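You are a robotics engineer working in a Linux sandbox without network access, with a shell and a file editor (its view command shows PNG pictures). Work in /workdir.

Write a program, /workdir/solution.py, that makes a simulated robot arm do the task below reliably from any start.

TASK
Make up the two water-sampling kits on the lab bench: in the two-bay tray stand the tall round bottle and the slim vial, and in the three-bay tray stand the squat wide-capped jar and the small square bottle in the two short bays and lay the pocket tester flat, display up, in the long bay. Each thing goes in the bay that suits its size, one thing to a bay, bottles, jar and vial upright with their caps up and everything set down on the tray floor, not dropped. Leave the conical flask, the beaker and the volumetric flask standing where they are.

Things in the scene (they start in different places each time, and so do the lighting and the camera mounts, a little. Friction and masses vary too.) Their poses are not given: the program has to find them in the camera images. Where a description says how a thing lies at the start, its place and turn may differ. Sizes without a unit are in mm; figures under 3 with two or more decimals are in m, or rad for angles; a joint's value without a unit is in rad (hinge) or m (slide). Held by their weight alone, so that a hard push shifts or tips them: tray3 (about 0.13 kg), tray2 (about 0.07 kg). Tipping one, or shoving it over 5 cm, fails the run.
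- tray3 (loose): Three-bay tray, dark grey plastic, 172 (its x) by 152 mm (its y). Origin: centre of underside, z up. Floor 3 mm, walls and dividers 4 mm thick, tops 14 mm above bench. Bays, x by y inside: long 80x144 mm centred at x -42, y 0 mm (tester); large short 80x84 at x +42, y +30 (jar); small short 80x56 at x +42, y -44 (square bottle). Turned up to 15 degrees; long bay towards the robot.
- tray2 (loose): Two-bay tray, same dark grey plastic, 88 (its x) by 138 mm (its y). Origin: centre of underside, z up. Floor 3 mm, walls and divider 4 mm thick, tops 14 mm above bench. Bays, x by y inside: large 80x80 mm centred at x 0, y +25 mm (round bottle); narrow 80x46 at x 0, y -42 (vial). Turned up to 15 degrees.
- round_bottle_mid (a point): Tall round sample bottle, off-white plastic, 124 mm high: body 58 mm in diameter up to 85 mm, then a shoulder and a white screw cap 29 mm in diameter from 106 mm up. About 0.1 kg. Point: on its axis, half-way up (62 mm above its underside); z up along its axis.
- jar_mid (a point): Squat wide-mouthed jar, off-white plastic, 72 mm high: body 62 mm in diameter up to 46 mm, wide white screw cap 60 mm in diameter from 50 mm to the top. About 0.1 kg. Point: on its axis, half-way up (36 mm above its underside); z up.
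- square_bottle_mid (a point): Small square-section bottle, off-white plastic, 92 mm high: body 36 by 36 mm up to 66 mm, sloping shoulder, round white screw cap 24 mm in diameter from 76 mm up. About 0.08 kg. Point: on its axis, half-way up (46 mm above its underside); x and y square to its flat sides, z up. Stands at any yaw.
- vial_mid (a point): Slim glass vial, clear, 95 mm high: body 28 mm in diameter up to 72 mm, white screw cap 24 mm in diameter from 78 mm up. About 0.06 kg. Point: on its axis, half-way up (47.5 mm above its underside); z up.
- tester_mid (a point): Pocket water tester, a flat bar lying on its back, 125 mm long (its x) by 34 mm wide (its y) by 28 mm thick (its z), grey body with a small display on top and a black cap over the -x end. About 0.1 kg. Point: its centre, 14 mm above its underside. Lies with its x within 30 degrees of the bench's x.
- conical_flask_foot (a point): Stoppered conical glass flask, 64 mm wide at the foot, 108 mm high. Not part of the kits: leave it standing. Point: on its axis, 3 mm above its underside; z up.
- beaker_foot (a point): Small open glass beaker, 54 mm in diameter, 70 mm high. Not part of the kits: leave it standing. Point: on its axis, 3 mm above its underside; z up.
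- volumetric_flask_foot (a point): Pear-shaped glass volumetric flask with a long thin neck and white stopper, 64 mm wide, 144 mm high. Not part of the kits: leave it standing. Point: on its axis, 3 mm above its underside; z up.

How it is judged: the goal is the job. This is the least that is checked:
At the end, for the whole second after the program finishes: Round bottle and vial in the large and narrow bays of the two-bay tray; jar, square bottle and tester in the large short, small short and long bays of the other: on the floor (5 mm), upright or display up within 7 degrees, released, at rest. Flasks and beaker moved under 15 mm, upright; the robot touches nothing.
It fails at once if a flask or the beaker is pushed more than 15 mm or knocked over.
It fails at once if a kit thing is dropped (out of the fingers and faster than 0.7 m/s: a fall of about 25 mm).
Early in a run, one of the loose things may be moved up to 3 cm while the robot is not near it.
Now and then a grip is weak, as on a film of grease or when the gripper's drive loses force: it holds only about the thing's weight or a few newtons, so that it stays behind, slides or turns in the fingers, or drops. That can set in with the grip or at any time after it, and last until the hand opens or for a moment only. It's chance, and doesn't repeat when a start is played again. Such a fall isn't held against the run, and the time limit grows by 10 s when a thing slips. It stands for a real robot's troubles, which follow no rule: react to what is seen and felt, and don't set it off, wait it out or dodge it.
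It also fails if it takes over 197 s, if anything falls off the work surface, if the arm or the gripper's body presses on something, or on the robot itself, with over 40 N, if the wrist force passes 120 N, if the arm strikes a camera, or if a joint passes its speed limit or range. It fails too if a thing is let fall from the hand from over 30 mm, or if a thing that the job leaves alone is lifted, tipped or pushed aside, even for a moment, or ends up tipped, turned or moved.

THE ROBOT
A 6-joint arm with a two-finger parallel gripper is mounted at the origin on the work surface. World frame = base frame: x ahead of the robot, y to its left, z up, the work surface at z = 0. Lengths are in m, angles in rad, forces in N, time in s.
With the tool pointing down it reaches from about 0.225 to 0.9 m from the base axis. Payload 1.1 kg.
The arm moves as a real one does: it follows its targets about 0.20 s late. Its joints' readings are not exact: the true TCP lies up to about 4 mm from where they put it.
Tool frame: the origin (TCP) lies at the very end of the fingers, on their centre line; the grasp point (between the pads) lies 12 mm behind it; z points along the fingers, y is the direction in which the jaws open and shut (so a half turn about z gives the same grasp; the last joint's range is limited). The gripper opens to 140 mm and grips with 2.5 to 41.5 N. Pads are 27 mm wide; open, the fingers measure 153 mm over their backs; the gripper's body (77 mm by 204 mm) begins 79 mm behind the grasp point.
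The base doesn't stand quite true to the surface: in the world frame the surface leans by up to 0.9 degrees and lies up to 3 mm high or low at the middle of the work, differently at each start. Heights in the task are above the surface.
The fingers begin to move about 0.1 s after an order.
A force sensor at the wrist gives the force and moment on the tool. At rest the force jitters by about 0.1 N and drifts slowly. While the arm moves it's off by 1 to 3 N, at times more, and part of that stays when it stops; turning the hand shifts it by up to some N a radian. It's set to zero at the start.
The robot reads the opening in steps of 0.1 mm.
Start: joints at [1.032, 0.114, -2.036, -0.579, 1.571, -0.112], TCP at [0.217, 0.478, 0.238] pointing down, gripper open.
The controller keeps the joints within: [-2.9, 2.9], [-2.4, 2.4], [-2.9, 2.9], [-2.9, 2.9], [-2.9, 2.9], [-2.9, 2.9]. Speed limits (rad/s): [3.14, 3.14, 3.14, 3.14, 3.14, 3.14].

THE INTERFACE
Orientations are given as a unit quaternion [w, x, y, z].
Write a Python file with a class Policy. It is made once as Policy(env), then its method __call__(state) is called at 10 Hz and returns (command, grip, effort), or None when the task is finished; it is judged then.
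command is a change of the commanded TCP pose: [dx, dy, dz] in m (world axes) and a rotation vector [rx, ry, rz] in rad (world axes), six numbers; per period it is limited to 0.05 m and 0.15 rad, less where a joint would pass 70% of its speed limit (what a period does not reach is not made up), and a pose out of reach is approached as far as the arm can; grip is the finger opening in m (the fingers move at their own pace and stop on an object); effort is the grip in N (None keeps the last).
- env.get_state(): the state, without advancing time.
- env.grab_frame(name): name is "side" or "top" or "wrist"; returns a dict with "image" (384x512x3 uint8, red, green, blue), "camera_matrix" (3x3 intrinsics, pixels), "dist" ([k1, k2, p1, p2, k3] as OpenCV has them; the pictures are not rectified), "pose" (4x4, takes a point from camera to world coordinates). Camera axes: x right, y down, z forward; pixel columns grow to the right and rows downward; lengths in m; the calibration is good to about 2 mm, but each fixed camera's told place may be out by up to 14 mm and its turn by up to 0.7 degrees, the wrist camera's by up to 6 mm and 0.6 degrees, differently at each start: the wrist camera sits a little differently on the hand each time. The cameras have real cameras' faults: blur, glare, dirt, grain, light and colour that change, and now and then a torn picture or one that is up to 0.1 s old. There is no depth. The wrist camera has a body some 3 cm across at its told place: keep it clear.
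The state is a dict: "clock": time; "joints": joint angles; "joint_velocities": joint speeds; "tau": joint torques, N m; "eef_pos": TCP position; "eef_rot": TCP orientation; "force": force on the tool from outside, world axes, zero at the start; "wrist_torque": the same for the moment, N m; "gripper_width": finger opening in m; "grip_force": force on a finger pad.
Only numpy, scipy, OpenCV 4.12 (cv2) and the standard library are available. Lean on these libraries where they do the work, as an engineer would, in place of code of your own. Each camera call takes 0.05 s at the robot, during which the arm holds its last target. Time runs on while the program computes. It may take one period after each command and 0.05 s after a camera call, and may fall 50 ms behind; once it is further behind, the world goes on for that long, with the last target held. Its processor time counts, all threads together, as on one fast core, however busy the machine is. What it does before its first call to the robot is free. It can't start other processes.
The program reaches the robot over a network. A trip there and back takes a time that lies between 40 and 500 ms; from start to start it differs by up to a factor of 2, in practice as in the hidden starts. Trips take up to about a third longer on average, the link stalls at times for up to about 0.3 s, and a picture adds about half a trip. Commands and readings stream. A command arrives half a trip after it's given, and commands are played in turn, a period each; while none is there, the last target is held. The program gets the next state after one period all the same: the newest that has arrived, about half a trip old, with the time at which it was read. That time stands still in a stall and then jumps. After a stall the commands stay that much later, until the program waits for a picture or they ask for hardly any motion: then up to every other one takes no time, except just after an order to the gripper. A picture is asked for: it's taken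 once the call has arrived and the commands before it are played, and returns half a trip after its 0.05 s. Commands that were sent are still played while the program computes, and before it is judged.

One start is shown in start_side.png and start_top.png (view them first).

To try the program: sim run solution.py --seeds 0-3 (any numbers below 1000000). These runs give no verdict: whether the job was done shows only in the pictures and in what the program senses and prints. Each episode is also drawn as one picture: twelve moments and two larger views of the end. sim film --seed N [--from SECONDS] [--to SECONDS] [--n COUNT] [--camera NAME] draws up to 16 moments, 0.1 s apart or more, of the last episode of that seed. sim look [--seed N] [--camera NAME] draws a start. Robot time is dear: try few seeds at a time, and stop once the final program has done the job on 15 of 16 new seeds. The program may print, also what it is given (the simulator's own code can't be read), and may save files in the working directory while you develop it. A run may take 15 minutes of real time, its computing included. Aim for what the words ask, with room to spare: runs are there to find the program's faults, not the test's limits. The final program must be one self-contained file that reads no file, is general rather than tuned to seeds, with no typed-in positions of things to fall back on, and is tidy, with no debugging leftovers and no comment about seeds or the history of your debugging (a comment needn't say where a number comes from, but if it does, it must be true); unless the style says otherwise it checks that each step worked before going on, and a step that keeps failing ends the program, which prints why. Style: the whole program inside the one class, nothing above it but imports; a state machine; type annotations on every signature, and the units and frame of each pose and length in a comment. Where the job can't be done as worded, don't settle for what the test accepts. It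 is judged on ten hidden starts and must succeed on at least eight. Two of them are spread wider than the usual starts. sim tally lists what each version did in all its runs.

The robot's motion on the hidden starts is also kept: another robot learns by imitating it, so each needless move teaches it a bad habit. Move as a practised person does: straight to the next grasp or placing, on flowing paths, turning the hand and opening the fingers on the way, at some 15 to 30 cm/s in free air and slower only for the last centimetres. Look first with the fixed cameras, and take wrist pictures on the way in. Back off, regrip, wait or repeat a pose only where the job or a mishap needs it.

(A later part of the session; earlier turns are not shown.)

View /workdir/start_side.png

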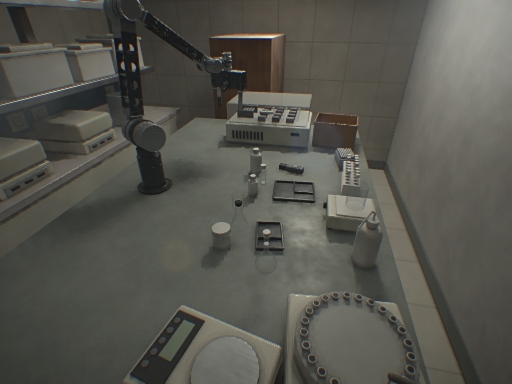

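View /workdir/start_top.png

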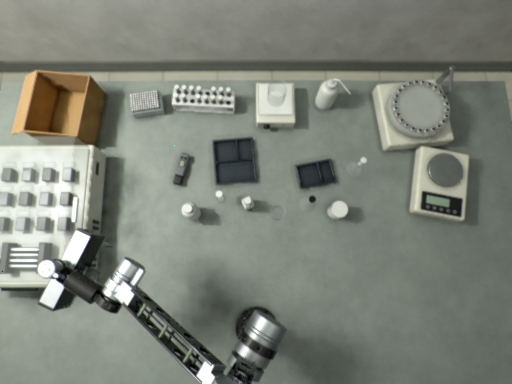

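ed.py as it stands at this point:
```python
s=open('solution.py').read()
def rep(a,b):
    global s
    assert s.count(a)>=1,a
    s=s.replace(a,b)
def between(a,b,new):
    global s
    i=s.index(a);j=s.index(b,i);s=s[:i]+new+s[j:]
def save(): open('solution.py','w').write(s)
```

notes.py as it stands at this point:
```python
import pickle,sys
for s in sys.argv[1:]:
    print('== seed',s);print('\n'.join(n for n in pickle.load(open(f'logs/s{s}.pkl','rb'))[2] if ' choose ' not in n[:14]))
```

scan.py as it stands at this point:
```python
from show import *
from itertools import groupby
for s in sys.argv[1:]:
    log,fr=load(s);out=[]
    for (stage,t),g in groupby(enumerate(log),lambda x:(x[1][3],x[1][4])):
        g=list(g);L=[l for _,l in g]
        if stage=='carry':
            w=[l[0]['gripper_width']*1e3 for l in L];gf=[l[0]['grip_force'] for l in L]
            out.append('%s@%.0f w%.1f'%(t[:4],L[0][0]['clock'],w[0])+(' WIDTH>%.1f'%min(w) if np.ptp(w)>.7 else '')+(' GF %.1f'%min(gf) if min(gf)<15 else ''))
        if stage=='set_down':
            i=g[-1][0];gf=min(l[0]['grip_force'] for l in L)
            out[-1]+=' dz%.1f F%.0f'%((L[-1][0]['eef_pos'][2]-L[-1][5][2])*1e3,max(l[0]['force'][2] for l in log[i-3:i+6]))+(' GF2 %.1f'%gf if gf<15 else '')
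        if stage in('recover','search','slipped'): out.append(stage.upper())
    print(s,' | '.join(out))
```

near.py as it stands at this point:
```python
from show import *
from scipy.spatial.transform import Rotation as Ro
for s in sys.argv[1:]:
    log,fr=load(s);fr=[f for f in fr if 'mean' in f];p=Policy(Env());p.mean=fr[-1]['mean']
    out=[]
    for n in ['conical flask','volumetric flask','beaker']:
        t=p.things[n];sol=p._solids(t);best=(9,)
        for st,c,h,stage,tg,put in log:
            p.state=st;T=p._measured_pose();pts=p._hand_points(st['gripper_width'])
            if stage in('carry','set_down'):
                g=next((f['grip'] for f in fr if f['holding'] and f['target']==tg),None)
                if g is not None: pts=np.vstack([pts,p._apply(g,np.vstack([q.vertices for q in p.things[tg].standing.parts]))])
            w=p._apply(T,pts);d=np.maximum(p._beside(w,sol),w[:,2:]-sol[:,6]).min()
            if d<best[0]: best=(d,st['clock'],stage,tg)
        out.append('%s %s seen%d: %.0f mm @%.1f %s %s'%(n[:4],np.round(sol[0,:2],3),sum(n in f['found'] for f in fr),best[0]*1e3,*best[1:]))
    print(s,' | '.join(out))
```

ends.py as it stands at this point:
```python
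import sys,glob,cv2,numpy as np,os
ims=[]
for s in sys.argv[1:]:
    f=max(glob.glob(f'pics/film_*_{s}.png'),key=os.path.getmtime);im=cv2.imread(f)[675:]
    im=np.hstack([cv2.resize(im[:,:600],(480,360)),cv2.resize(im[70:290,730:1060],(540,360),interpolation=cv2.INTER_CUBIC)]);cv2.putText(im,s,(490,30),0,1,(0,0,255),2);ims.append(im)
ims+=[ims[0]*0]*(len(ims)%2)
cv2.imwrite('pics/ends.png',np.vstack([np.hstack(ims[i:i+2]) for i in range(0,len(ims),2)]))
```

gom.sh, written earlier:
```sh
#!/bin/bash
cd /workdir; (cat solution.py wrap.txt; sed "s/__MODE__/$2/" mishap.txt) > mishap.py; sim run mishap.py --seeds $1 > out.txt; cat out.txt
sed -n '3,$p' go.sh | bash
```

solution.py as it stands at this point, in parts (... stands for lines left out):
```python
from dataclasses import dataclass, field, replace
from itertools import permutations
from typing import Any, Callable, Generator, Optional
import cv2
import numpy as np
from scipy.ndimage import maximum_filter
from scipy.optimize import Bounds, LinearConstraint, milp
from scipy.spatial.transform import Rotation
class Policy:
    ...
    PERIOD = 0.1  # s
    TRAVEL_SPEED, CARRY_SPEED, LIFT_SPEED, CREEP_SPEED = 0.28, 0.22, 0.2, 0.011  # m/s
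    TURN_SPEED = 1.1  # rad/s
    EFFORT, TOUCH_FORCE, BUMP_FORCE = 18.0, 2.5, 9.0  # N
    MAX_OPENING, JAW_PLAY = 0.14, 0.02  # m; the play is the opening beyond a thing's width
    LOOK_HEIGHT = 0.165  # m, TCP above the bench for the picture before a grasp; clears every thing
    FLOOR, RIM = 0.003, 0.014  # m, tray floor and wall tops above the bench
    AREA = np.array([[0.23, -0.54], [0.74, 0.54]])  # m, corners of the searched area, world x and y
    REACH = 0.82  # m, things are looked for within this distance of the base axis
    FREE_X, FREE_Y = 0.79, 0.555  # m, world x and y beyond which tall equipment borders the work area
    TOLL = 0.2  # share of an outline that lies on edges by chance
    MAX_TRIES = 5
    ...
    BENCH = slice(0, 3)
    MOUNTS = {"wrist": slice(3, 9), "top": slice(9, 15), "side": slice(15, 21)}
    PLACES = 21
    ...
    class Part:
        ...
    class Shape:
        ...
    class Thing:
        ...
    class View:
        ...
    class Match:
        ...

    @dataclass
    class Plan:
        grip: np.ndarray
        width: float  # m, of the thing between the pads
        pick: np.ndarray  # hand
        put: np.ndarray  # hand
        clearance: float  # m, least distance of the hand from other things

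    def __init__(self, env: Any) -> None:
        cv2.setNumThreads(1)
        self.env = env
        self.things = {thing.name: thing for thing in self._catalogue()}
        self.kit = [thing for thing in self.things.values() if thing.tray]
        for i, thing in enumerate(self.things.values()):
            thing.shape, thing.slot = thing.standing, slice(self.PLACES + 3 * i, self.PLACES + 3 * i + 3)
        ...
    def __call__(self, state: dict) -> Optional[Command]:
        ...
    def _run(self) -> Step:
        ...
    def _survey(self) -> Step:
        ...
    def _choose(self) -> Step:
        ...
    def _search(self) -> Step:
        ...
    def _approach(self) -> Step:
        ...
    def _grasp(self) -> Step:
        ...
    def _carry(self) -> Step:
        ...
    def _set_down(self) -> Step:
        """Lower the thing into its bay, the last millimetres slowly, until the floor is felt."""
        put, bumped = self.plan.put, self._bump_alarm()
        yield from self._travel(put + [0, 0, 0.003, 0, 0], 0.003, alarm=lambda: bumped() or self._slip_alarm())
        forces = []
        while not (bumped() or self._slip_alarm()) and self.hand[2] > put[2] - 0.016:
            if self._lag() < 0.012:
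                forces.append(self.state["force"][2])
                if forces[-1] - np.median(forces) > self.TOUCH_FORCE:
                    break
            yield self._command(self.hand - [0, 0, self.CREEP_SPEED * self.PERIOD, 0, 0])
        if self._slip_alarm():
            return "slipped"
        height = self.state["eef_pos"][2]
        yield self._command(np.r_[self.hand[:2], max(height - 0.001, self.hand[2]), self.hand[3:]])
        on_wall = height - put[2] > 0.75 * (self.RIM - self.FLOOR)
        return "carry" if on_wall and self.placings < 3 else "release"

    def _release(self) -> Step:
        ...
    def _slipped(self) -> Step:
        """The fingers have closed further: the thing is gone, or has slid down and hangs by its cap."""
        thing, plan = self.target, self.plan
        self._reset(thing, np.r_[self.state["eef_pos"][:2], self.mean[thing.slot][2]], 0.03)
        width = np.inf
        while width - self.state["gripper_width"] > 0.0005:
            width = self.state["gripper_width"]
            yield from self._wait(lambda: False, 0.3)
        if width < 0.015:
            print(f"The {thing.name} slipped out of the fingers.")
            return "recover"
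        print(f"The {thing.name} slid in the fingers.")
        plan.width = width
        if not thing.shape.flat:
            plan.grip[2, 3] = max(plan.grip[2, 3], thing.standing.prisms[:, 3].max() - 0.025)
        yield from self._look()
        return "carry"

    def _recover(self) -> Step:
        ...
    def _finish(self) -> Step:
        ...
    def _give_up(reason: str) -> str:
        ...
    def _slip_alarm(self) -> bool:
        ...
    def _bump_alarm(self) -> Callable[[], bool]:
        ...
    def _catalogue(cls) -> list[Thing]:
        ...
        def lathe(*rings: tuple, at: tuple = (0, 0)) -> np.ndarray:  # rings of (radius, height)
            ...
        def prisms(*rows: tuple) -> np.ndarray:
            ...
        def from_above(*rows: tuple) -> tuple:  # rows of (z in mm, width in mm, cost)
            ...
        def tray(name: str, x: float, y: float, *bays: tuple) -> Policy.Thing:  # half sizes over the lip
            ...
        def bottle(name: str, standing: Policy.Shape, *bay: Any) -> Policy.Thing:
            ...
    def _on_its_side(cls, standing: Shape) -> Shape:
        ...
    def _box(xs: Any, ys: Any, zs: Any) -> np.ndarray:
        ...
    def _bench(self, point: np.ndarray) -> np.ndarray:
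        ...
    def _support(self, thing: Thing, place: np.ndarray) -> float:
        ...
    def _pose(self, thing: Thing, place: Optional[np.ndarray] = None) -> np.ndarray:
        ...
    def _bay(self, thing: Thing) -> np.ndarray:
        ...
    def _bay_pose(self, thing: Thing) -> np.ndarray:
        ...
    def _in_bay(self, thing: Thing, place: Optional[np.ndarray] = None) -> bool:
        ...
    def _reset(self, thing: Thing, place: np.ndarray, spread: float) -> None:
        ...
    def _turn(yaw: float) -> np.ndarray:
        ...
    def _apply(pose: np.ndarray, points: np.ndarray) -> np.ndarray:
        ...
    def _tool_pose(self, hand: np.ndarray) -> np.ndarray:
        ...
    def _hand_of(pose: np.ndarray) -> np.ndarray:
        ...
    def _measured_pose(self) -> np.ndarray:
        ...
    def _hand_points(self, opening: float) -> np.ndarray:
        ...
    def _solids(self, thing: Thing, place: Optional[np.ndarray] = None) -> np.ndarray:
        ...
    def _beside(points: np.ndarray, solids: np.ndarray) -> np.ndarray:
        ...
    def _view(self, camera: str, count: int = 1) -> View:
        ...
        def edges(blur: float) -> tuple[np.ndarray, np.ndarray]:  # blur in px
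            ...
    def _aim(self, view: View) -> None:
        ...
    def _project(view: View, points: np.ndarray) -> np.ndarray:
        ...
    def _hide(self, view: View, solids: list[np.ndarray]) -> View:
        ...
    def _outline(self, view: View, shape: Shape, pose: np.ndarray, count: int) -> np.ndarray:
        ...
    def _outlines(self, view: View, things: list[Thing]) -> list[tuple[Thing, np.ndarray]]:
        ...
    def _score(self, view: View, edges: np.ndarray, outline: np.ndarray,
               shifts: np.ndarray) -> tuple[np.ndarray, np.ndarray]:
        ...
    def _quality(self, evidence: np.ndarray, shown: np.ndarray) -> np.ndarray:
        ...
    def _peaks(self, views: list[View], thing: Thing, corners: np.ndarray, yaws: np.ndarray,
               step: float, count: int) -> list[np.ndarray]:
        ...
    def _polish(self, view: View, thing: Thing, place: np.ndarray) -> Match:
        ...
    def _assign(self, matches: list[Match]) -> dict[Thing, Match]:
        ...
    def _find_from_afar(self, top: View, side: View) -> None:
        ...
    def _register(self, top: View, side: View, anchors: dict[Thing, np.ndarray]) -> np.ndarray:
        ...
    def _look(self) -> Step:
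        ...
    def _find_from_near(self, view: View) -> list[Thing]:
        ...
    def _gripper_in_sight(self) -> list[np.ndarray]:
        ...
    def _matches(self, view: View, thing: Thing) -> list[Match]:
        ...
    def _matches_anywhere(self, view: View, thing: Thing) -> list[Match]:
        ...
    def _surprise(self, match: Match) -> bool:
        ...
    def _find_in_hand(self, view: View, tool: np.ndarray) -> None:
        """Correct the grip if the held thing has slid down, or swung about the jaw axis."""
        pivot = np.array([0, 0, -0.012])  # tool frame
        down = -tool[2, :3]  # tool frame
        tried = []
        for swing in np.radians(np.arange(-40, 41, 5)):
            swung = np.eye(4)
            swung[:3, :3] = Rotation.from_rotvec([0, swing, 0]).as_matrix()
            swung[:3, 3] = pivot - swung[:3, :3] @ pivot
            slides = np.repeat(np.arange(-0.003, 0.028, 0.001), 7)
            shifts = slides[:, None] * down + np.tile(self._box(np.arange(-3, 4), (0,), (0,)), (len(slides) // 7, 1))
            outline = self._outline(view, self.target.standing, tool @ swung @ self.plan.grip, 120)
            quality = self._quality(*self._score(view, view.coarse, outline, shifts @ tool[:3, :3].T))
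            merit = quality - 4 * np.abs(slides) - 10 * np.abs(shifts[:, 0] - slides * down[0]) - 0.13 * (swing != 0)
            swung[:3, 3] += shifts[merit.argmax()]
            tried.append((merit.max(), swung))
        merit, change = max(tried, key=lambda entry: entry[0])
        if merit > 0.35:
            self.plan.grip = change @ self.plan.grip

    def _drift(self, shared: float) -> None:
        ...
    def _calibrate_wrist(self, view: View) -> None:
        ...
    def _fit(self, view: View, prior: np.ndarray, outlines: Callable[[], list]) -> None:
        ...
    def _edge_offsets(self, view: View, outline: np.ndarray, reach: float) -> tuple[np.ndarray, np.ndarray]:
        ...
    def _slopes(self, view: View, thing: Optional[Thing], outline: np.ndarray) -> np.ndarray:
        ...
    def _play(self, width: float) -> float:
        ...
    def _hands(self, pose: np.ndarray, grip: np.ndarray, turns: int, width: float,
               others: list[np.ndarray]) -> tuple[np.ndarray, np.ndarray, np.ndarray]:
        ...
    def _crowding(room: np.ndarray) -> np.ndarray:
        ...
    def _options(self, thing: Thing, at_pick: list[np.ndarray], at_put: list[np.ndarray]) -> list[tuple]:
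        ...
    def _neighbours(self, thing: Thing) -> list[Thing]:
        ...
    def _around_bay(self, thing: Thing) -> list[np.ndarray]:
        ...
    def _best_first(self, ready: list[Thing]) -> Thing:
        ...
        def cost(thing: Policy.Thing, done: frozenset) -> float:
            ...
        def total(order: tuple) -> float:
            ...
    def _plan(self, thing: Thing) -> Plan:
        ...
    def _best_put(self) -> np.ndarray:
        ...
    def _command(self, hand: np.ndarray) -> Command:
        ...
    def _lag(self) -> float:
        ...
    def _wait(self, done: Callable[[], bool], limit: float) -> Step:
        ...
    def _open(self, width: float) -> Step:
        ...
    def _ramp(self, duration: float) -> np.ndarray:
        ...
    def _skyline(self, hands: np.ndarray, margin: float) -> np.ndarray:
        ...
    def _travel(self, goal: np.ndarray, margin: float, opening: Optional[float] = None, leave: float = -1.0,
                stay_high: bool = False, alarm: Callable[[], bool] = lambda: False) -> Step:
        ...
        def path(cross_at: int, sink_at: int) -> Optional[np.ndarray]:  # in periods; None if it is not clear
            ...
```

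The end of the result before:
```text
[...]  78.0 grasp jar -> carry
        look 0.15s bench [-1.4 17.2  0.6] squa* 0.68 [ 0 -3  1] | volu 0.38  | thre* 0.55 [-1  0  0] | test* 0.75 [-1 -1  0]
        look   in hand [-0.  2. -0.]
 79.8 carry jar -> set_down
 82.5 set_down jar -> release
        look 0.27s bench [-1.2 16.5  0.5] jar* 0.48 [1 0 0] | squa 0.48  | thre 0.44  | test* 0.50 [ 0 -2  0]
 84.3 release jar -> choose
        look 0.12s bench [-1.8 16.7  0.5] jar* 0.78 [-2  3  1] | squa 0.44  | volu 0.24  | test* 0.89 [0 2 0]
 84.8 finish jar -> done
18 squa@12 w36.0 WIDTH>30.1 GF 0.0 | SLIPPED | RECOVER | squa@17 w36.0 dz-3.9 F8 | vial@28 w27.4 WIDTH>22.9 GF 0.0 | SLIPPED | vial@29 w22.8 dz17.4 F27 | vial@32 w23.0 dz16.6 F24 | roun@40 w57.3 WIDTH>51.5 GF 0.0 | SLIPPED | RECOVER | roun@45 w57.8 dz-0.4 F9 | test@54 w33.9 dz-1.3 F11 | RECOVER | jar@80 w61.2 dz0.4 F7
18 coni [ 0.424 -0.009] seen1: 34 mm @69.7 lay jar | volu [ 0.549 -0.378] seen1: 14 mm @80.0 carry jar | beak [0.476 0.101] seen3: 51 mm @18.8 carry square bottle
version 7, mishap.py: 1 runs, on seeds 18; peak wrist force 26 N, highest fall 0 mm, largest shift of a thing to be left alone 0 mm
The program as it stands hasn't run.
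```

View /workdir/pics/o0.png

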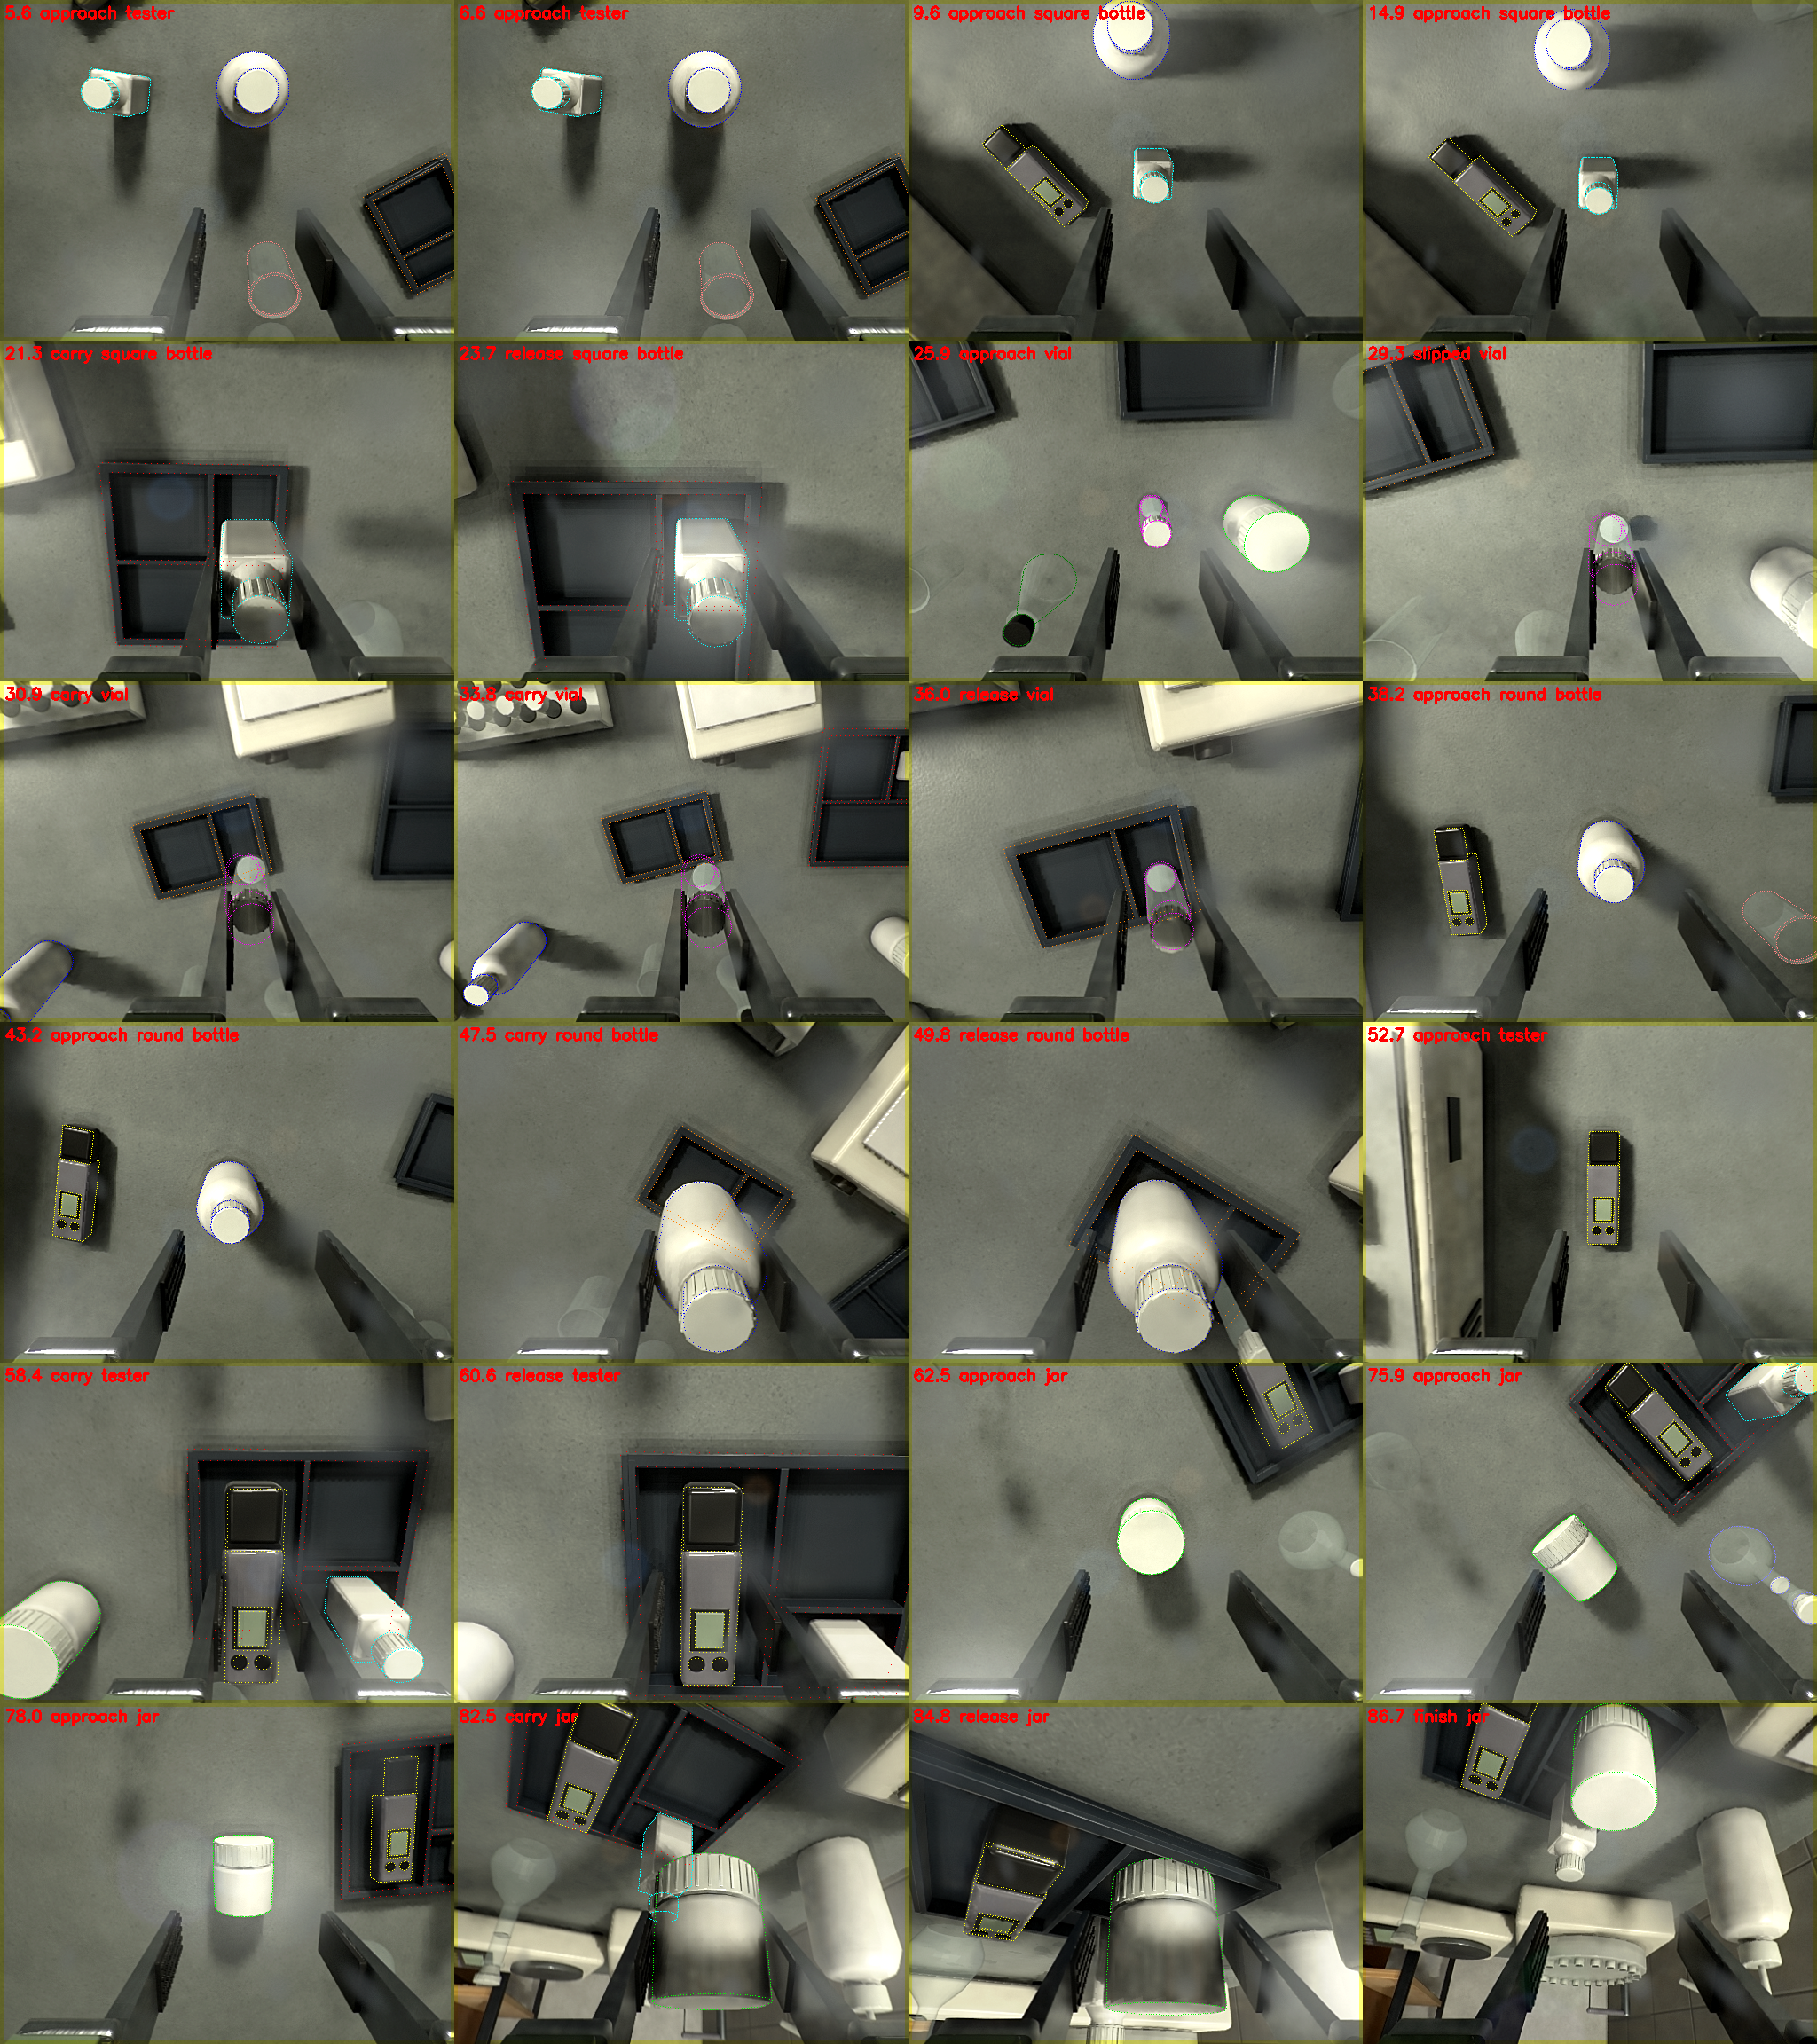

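```bash
cd /workdir && python3 - <<'E'
from ed import *
rep("""        clearance: float  # m, least distance of the hand from other things
""","""        clearance: float  # m, least distance of the hand from other things
        overrun: float = 0.016  # m, how far below the put hand the tray floor is felt for
""")
rep("""self.hand[2] > put[2] - 0.016:""","""self.hand[2] > put[2] - self.plan.overrun:""")
rep("""        if not thing.shape.flat:
            plan.grip[2, 3] = max(plan.grip[2, 3], thing.standing.prisms[:, 3].max() - 0.025)
        yield from self._look()
        return "carry"
""","""        if not thing.shape.flat:  # take it that it hangs as low as it can, and feel for the floor from there
            cap = np.linalg.inv(plan.grip)
            cap[2, 3] = thing.standing.prisms[:, 3].max() - 0.005
            plan.grip, plan.overrun = np.linalg.inv(cap), 0.035
        return "carry"
""")
rep("np.arange(-0.003, 0.028, 0.001)","np.arange(-0.003, 0.042, 0.001)")
save()
E
sed -n '/def _carry/,/def _recover/p' solution.py
```

```text
    def _carry(self) -> Step:
        """Carry the thing to above its bay; see where the tray really is and how the thing hangs."""
        thing, tray = self.target, self.things[self.target.tray]
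        self.placings += 1
        if self.placings > self.MAX_TRIES:
            return self._give_up(f"the {thing.name} cannot be brought into its bay")
        above = self._best_put() + [0, 0, 0.06 * min(self.placings, 3), 0, 0]
        # Rise clear of the thing's top first, so that the fingers cannot drag it over if it stays behind.
        top = self._solids(thing)[:, 6].max() + 0.004 if self.placings == 1 else -1.0
        if not (yield from self._travel(above, 0.03, leave=top, stay_high=True, alarm=self._slip_alarm)):
            return "slipped"
        found = yield from self._look()
        if self._slip_alarm():
            return "slipped"
        if tray not in found and self.placings < 3:
            return "carry"
        if tray not in found and not tray.seen:
            tray.known = False
            return "search"
        self.plan.put = self._best_put()
        return "set_down"

    def _set_down(self) -> Step:
        """Lower the thing into its bay, the last millimetres slowly, until the floor is felt."""
        put, bumped = self.plan.put, self._bump_alarm()
        yield from self._travel(put + [0, 0, 0.003, 0, 0], 0.003, alarm=lambda: bumped() or self._slip_alarm())
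        forces = []
        while not (bumped() or self._slip_alarm()) and self.hand[2] > put[2] - self.plan.overrun:
            if self._lag() < 0.012:
                forces.append(self.state["force"][2])
                if forces[-1] - np.median(forces) > self.TOUCH_FORCE:
                    break
            yield self._command(self.hand - [0, 0, self.CREEP_SPEED * self.PERIOD, 0, 0])
        if self._slip_alarm():
            return "slipped"
        height = self.state["eef_pos"][2]
        yield self._command(np.r_[self.hand[:2], max(height - 0.001, self.hand[2]), self.hand[3:]])
        on_wall = height - put[2] > 0.75 * (self.RIM - self.FLOOR)
        return "carry" if on_wall and self.placings < 3 else "release"

    def _release(self) -> Step:
        """Let go, and see that the thing stays in its bay."""
        thing = self.target
        yield from self._open(self.plan.width)
        pose = self._measured_pose() @ self.plan.grip
        self._reset(thing, np.r_[pose[:2, 3], np.arctan2(pose[1, 0], pose[0, 0])], 0.003)
        self.holding, thing.packed, thing.loose, thing.shape = False, True, False, thing.standing
        if thing in (yield from self._look()) and self._in_bay(thing):
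            return "choose"
        thing.packed, thing.loose = False, True
        return "approach"

    def _slipped(self) -> Step:
        """The fingers have closed further: the thing is gone, or has slid down and hangs by its cap."""
        thing, plan = self.target, self.plan
        self._reset(thing, np.r_[self.state["eef_pos"][:2], self.mean[thing.slot][2]], 0.03)
        width = np.inf
        while width - self.state["gripper_width"] > 0.0005:
            width = self.state["gripper_width"]
            yield from self._wait(lambda: False, 0.3)
        if width < 0.015:
            print(f"The {thing.name} slipped out of the fingers.")
            return "recover"
        print(f"The {thing.name} slid in the fingers.")
        plan.width = width
        if not thing.shape.flat:  # take it that it hangs as low as it can, and feel for the floor from there
            cap = np.linalg.inv(plan.grip)
            cap[2, 3] = thing.standing.prisms[:, 3].max() - 0.005
            plan.grip, plan.overrun = np.linalg.inv(cap), 0.035
        return "carry"

    def _recover(self) -> Step:
```

```bash
cd /workdir && python3 - <<'E'
from ed import *
rep("""        top = self._solids(thing)[:, 6].max() + 0.004 if self.placings == 1 else -1.0
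""","""        top = self._solids(thing)[:, 6].max() + 0.004
""")
rep("""        plan.width = width
        if not""","""        plan.width, self.placings = width, 0
        if not""")
save()
t=open('mishap.txt').read()
t=t.replace("""        grasp=self._grasp
""","""        grasp=self._grasp
        sh=self.things['tester'].standing; m=self.todo.pop('tester grasp',None)
        if m=='long': sh.grasps=sh.grasps[-2:]
        if m=='tilt': sh.grasps=tuple(g for g in sh.grasps if abs(g[3])>.4)
""")
t=t.replace("""    def _lay(self):""","""    def _find_from_afar(self,*a):
        super()._find_from_afar(*a)
        for n,m in self.MODE.items():
            if m=='forget': t=self.things[n]; t.known=False; t.trust=0; self.mean[t.slot]=0
    def _lay(self):""")
open('mishap.txt','w').write(t)
E
./gom.sh 14 "{'vial':'stay','tester grasp':'long','two-bay tray':'forget','square bottle':'forget'}"; ./gom.sh 22 "{'vial':'stay','tester grasp':'tilt','round bottle':'forget','tester':'forget'}"; python3 notes.py 14 22| cut -c1-220; python3 scan.py 14 22; OMP_NUM_THREADS=1 python3 near.py 14 22;  python3 ends.py 14 22; sim tally | tail -3
```

View /workdir/pics/ends.png

```text
seed 14: ran (65.71 s, 5.18 s of it while the program computed)
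  peaks (forces smoothed over 0.04 s; joint_speed as a share of its limit): {'wrist_N': 20.59, 'joint_speed': 0.3}
  printed:
    The vial slipped out of the fingers.
    Both kits are made up.
    LOG 93160445 sur app gra car set rel app gra car set rel sea app gra car set rel app gra car set rel app gra car sli rec app gra car set rel fin
seed 14 drawn, picture: /workdir/pics/film_51_14.png
1 run
seed 22: ran (57.51 s, 5.34 s of it while the program computed)
  peaks (forces smoothed over 0.04 s; joint_speed as a share of its limit): {'wrist_N': 11.21, 'joint_speed': 0.44}
  printed:
    The vial slipped out of the fingers.
    Both kits are made up.
    LOG 94447325 sur app gra car set rel app gra car set rel app gra car sli rec app gra car set rel app gra car set rel app gra car set rel fin
seed 22 drawn, picture: /workdir/pics/film_52_22.png
1 run
== seed 14
  0.0 survey None -> choose
        look 0.33s bench [-0.  -0.8 -1.9] squa 0.95  | coni* 0.82 [ 6 -5  0] | beak* 0.53 [507 202   1] | two- 0.20  | test* 0.83 [  2  -8 -12]
  1.3 approach tester -> grasp pick [ 0.502  0.326  0.013  0.946 -0.   ] put [ 0.577 -0.246  0.017  0.209 -0.   ] w 0.125 clr 0.025
  5.3 grasp tester -> carry
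        look 0.18s bench [ 0.5 -0.1 -3.8] squa 0.34  | vial* 0.66 [-6  0  0] | beak 0.27  | thre* 0.78 [-3 -1 -2]
        look   in hand [ 0. -1.  0.]
  7.2 carry tester -> set_down
 11.2 set_down tester -> release
        look 0.24s bench [ 1.   0.9 -2.8] squa 0.36  | beak 0.15  | thre* 0.77 [ 0 -1  0] | two- 0.45  | test* 0.76 [-1 -1  0]
 13.0 release tester -> choose
        look 0.16s bench [ 0.  8. -1.] jar* 0.88 [-5  3  0] | squa 0.49  | roun* 0.57 [-4 -2  0] | beak 0.28  | two- 0.09 
 13.6 approach jar -> grasp pick [ 0.352 -0.387  0.025  0.003 -0.   ] put [ 0.651 -0.203  0.031 -0.093 -0.   ] w 0.062 clr 0.040
 16.5 grasp jar -> carry
        look 0.14s bench [ 0.   8.  -0.9] squa 0.48  | beak 0.32  | thre* 0.74 [-1  1  0]
        look   in hand [0. 0. 0.]
 18.3 carry jar -> set_down
 21.4 set_down jar -> release
        look 0.14s bench [-0.3  7.6 -1.1] jar* 0.79 [1 0 1] | squa 0.21  | beak 0.20  | two- 0.41 
 23.1 release jar -> choose
        look 0.29s bench [-0.4  6.5 -1.2] jar* 0.93 [1 2 0] | squa 0.32  | roun* 0.73 [-3  1  0] | vial* 0.71 [1 1 0] | volu* 0.66 [-3  0  0] | beak 0.25  | thre* 0.74 [1 2 0] | two- 0.53  | test* 0.78 [1 2 0]
        look 0.27s bench [-0.6  4.8 -0.5] jar* 0.92 [-3 -1  0] | squa 0.44  | vial* 0.73 [-2 -3  0] | coni* 0.76 [1 2 0] | beak* 0.53 [2 1 0] | thre* 0.79 [-3 -1  0] | two-* 0.81 [534  11   6] | test* 0.77 [-3 -2  0]
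        look 0.11s bench [-0.   4.5  0.4] squa* 0.76 [411 170  23] | coni* 0.83 [-1 -2  0] | beak* 0.54 [-1 -1  0] | two-* 0.84 [-2 -1  0]
 23.7 search square bottle -> choose
        look 0.08s bench [-0.2  4.5  0.7] squa* 0.72 [ 1 -1  0] | coni* 0.85 [ 1 -1  0] | beak* 0.63 [ 1 -1  0] | two-* 0.77 [ 1 -1  0]
 30.4 approach square bottle -> grasp pick [ 0.409  0.165  0.035  0.405 -0.   ] put [ 0.661 -0.276  0.038 -1.398 -0.   ] w 0.036 clr 0.018
 32.3 grasp square bottle -> carry
        look 0.08s bench [ 0.7  4.6 -0.4] thre* 0.70 [4 3 0] | test* 0.90 [3 4 0]
        look   in hand [-2. -4.  0.]
 33.8 carry square bottle -> set_down
 37.3 set_down square bottle -> release
        look 0.10s bench [-0.2  3.5 -0.2] squa* 0.62 [ 1  0 -1] | test* 0.83 [-1  0  0]
 39.2 release square bottle -> choose
        look 0.14s bench [ 0.   3.5 -0.3] jar* 0.84 [2 0 0] | squa* 0.77 [1 0 0] | roun* 0.64 [2 1 0] | vial* 0.74 [2 1 0] | thre* 0.71 [1 1 0] | test* 0.78 [2 0 0]
 39.8 approach round bottle -> grasp pick [ 0.469 -0.247  0.055 -1.308 -0.   ] put [ 0.533  0.034  0.058 -1.202 -0.   ] w 0.058 clr 0.040
 42.0 grasp round bottle -> carry
        look 0.05s bench [-0.8  3.6 -1. ] two-* 0.70 [-2 -1  0]
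        look   in hand [-0. -4.  0.]
 43.6 carry round bottle -> set_down
 46.5 set_down round bottle -> release
        look 0.05s bench [-0.8  3.7 -0.9] roun* 0.60 [ 1 -1  0] | two-* 0.67 [1 0 0]
 48.1 release round bottle -> choose
        look 0.12s bench [-0.2  4.  -0.4] jar* 0.92 [-1  0  1] | vial* 0.75 [0 0 0] | thre* 0.77 [-1  0  0] | two-* 0.71 [2 2 0] | test* 0.74 [0 0 0]
 48.7 approach vial -> grasp pick [ 0.447 -0.168  0.042 -1.306 -0.   ] put [ 0.541 -0.032  0.045 -1.472 -0.   ] w 0.028 clr 0.013
 50.9 grasp vial -> carry
 53.0 carry vial -> slipped
 54.0 slipped vial -> recover
 54.6 recover vial -> approach
        look 0.55s bench [-0.8  3.8 -0.3] jar* 0.92 [0 0 0] | vial* 0.73 [-22 -30   0] | vial/* 0.68 [-22 -30   0] | thre* 0.79 [0 0 0] | two-* 0.78 [0 0 0] | test* 0.65 [ 0 -1  0]
 55.1 approach vial -> grasp pick [ 0.446 -0.168  0.041 -1.31  -0.   ] put [ 0.541 -0.032  0.044 -1.474 -0.   ] w 0.028 clr 0.013
 56.2 grasp vial -> carry
        look 0.05s bench [-0.8  3.8 -0.3] two-* 0.78 [-2 -1  0]
        look   in hand [-0. -4.  0.]
 58.3 carry vial -> set_down
 60.2 set_down vial -> release
        look 0.02s bench [-1.5  3.9 -0.3] vial* 0.77 [1 1 0]
 62.2 release vial -> choose
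        look 0.05s bench [-1.5  3.9 -0.3] roun* 0.68 [0 1 0] | vial* 0.84 [0 0 0] | two-* 0.71 [0 0 0]
 62.8 finish vial -> done
== seed 22
  0.0 survey None -> choose
        look 0.66s bench [ -2.  -12.8  -4.7] squa* 0.70 [-1 -2 11] | roun 0.33  | coni* 0.84 [ 1 -2  0] | beak 0.00  | two-* 0.85 [ 1 -1  0] | test* 0.87 [565 343 243]
  1.0 approach square bottle -> grasp pick [ 0.469  0.245  0.032  1.205 -0.   ] put [ 0.634 -0.22   0.035  0.105 -0.   ] w 0.036 clr 0.018
  5.4 grasp square bottle -> carry
        look 0.12s bench [ -1.6 -12.7  -5.8] roun 0.72  | beak 0.47  | thre* 0.77 [ 1  6 -2]
        look   in hand [-3. -5.  0.]
  7.6 carry square bottle -> set_down
 11.5 set_down square bottle -> release
        look 0.12s bench [ -2.4 -15.9  -3.5] squa* 0.61 [2 0 0] | roun 0.31  | beak 0.26 
 13.4 release square bottle -> choose
        look 0.17s bench [ -1.7 -15.1  -2.3] jar* 0.90 [0 3 0] | squa* 0.78 [3 2 0] | roun 0.54  | volu* 0.67 [0 3 0] | beak* 0.56 [ 420 -175    1] | thre* 0.80 [1 1 0]
 14.0 approach jar -> grasp pick [ 0.566 -0.338  0.024  0.259 -0.   ] put [ 0.629 -0.141  0.025 -0.714 -0.   ] w 0.062 clr 0.016
 15.9 grasp jar -> carry
        look 0.19s bench [ -0.4 -17.9  -2.4] squa* 0.78 [-2 -2  0] | roun 0.32  | beak 0.35  | thre* 0.77 [-2 -1  0]
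        look   in hand [-1.  0.  0.]
 17.6 carry jar -> set_down
 20.2 set_down jar -> release
        look 0.15s bench [ -0.8 -20.1  -2.1] jar* 0.87 [0 1 0] | squa* 0.56 [0 0 1] | roun 0.32  | beak 0.17 
 22.0 release jar -> choose
        look 0.23s bench [ -1.4 -19.4  -3.1] jar* 0.93 [ 0 -2  0] | roun* 0.73 [419 -62   5] | vial* 0.77 [-3 -1  0] | beak 0.46  | two-* 0.70 [0 2 0] | test* 0.88 [0 2 0]
 22.6 approach vial -> grasp pick [ 0.543  0.018  0.039 -0.525 -0.   ] put [ 0.663  0.139  0.04  -0.36  -0.   ] w 0.028 clr 0.024
 24.8 grasp vial -> carry
 26.9 carry vial -> slipped
 27.8 slipped vial -> recover
 28.4 recover vial -> approach
        look 0.66s bench [ -2.2 -17.6  -3.2] jar* 0.91 [0 0 0] | roun* 0.60 [-1  0 -5] | beak 0.46  | vial* 0.77 [0 0 0] | vial/* 0.52 [0 0 0] | two-* 0.72 [0 0 0] | test* 0.87 [0 1 0]
 28.8 approach vial -> grasp pick [ 0.543  0.019  0.039 -0.533 -0.   ] put [ 0.663  0.14   0.039 -0.361 -0.   ] w 0.028 clr 0.025
 29.4 grasp vial -> carry
        look 0.09s bench [ -1.6 -17.1  -2.9] beak 0.17  | two-* 0.74 [-1 -1  0]
        look   in hand [0. 0. 0.]
 31.5 carry vial -> set_down
 33.5 set_down vial -> release
        look 0.08s bench [ -1.3 -17.4  -2.7] vial* 0.72 [1 1 0] | beak 0.20  | two-* 0.68 [1 0 0]
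 35.0 release vial -> choose
        look 0.02s bench [ -1.8 -15.8  -2.8] roun* 0.61 [1 0 0] | beak* 0.77 [-1  3 -1]
 35.5 approach round bottle -> grasp pick [ 0.42  -0.061  0.054 -0.525 -0.   ] put [ 0.652  0.205  0.053 -0.617 -0.   ] w 0.058 clr 0.020
 38.0 grasp round bottle -> carry
        look 0.06s bench [ -2.1 -16.1  -2.8] vial* 0.85 [ 0 -1  0] | two-* 0.76 [-1 -1  0]
        look   in hand [-1. -1.  0.]
 39.4 carry round bottle -> set_down
 42.2 set_down round bottle -> release
        look 0.06s bench [ -1.3 -16.1  -2.3] roun* 0.56 [1 1 0] | vial* 0.73 [0 0 0] | two-* 0.65 [0 0 0]
 43.9 release round bottle -> choose
        look 0.06s bench [ -1.3 -16.3  -2.2] roun* 0.85 [ 0 -1  0] | coni* 0.77 [1 0 0] | test* 0.88 [-1 -2  0]
 44.4 approach tester -> grasp pick [0.57  0.356 0.009 1.103 0.5  ] put [ 0.544 -0.166  0.013  1.638  0.5  ] w 0.034 clr 0.015
 47.3 grasp tester -> carry
        look 0.12s bench [ -1.3 -16.1  -2. ] jar* 0.87 [2 3 0] | squa* 0.41 [1 2 2] | beak* 0.48 [ 1  2 -1] | thre* 0.78 [1 2 0]
        look   in hand [ 0. -1.  0.]
 48.9 carry tester -> set_down
 52.4 set_down tester -> release
        look 0.07s bench [ -1.4 -16.1  -1.9] test* 0.61 [ 1 -4  0]
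 53.9 release tester -> choose
        look 0.13s bench [ -2.  -16.1  -1.9] jar* 0.90 [0 2 0] | squa* 0.65 [0 2 1] | beak* 0.62 [0 1 0] | thre* 0.85 [0 2 0] | test* 0.80 [0 3 0]
 54.4 finish tester -> done
14 test@7 w123.9 dz2.3 F13 | jar@18 w61.8 dz-0.4 F12 | SEARCH | squa@34 w36.6 dz-1.5 F10 | roun@44 w57.5 GF 11.2 dz-0.3 F17 | vial@53 w27.4 WIDTH>8.6 GF 0.0 | SLIPPED | RECOVER | vial@58 w27.4 GF 13.5 dz-0.5 F19
22 squa@8 w36.0 dz-3.2 F10 | jar@18 w61.7 dz1.5 F11 | vial@27 w27.4 WIDTH>20.1 GF 0.0 | SLIPPED | RECOVER | vial@32 w27.4 dz1.9 F11 | roun@39 w57.1 dz2.3 F10 | test@49 w33.9 dz2.1 F10
14 coni [0.416 0.292] seen4: 21 mm @33.8 carry square bottle | volu [ 0.518 -0.389] seen1: 24 mm @15.5 approach jar | beak [0.509 0.203] seen4: 37 mm @8.3 carry tester
22 coni [0.423 0.329] seen2: 19 mm @7.8 carry square bottle | volu [ 0.516 -0.421] seen1: 18 mm @18.1 carry jar | beak [ 0.419 -0.172] seen4: 28 mm @53.5 set_down tester
version 8, mishap.py: 1 runs, on seeds 14; peak wrist force 21 N, highest fall 0 mm, largest shift of a thing to be left alone 0 mm
version 9, mishap.py: 1 runs, on seeds 22; peak wrist force 11 N, highest fall 0 mm, largest shift of a thing to be left alone 0 mm
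The program as it stands hasn't run.
```

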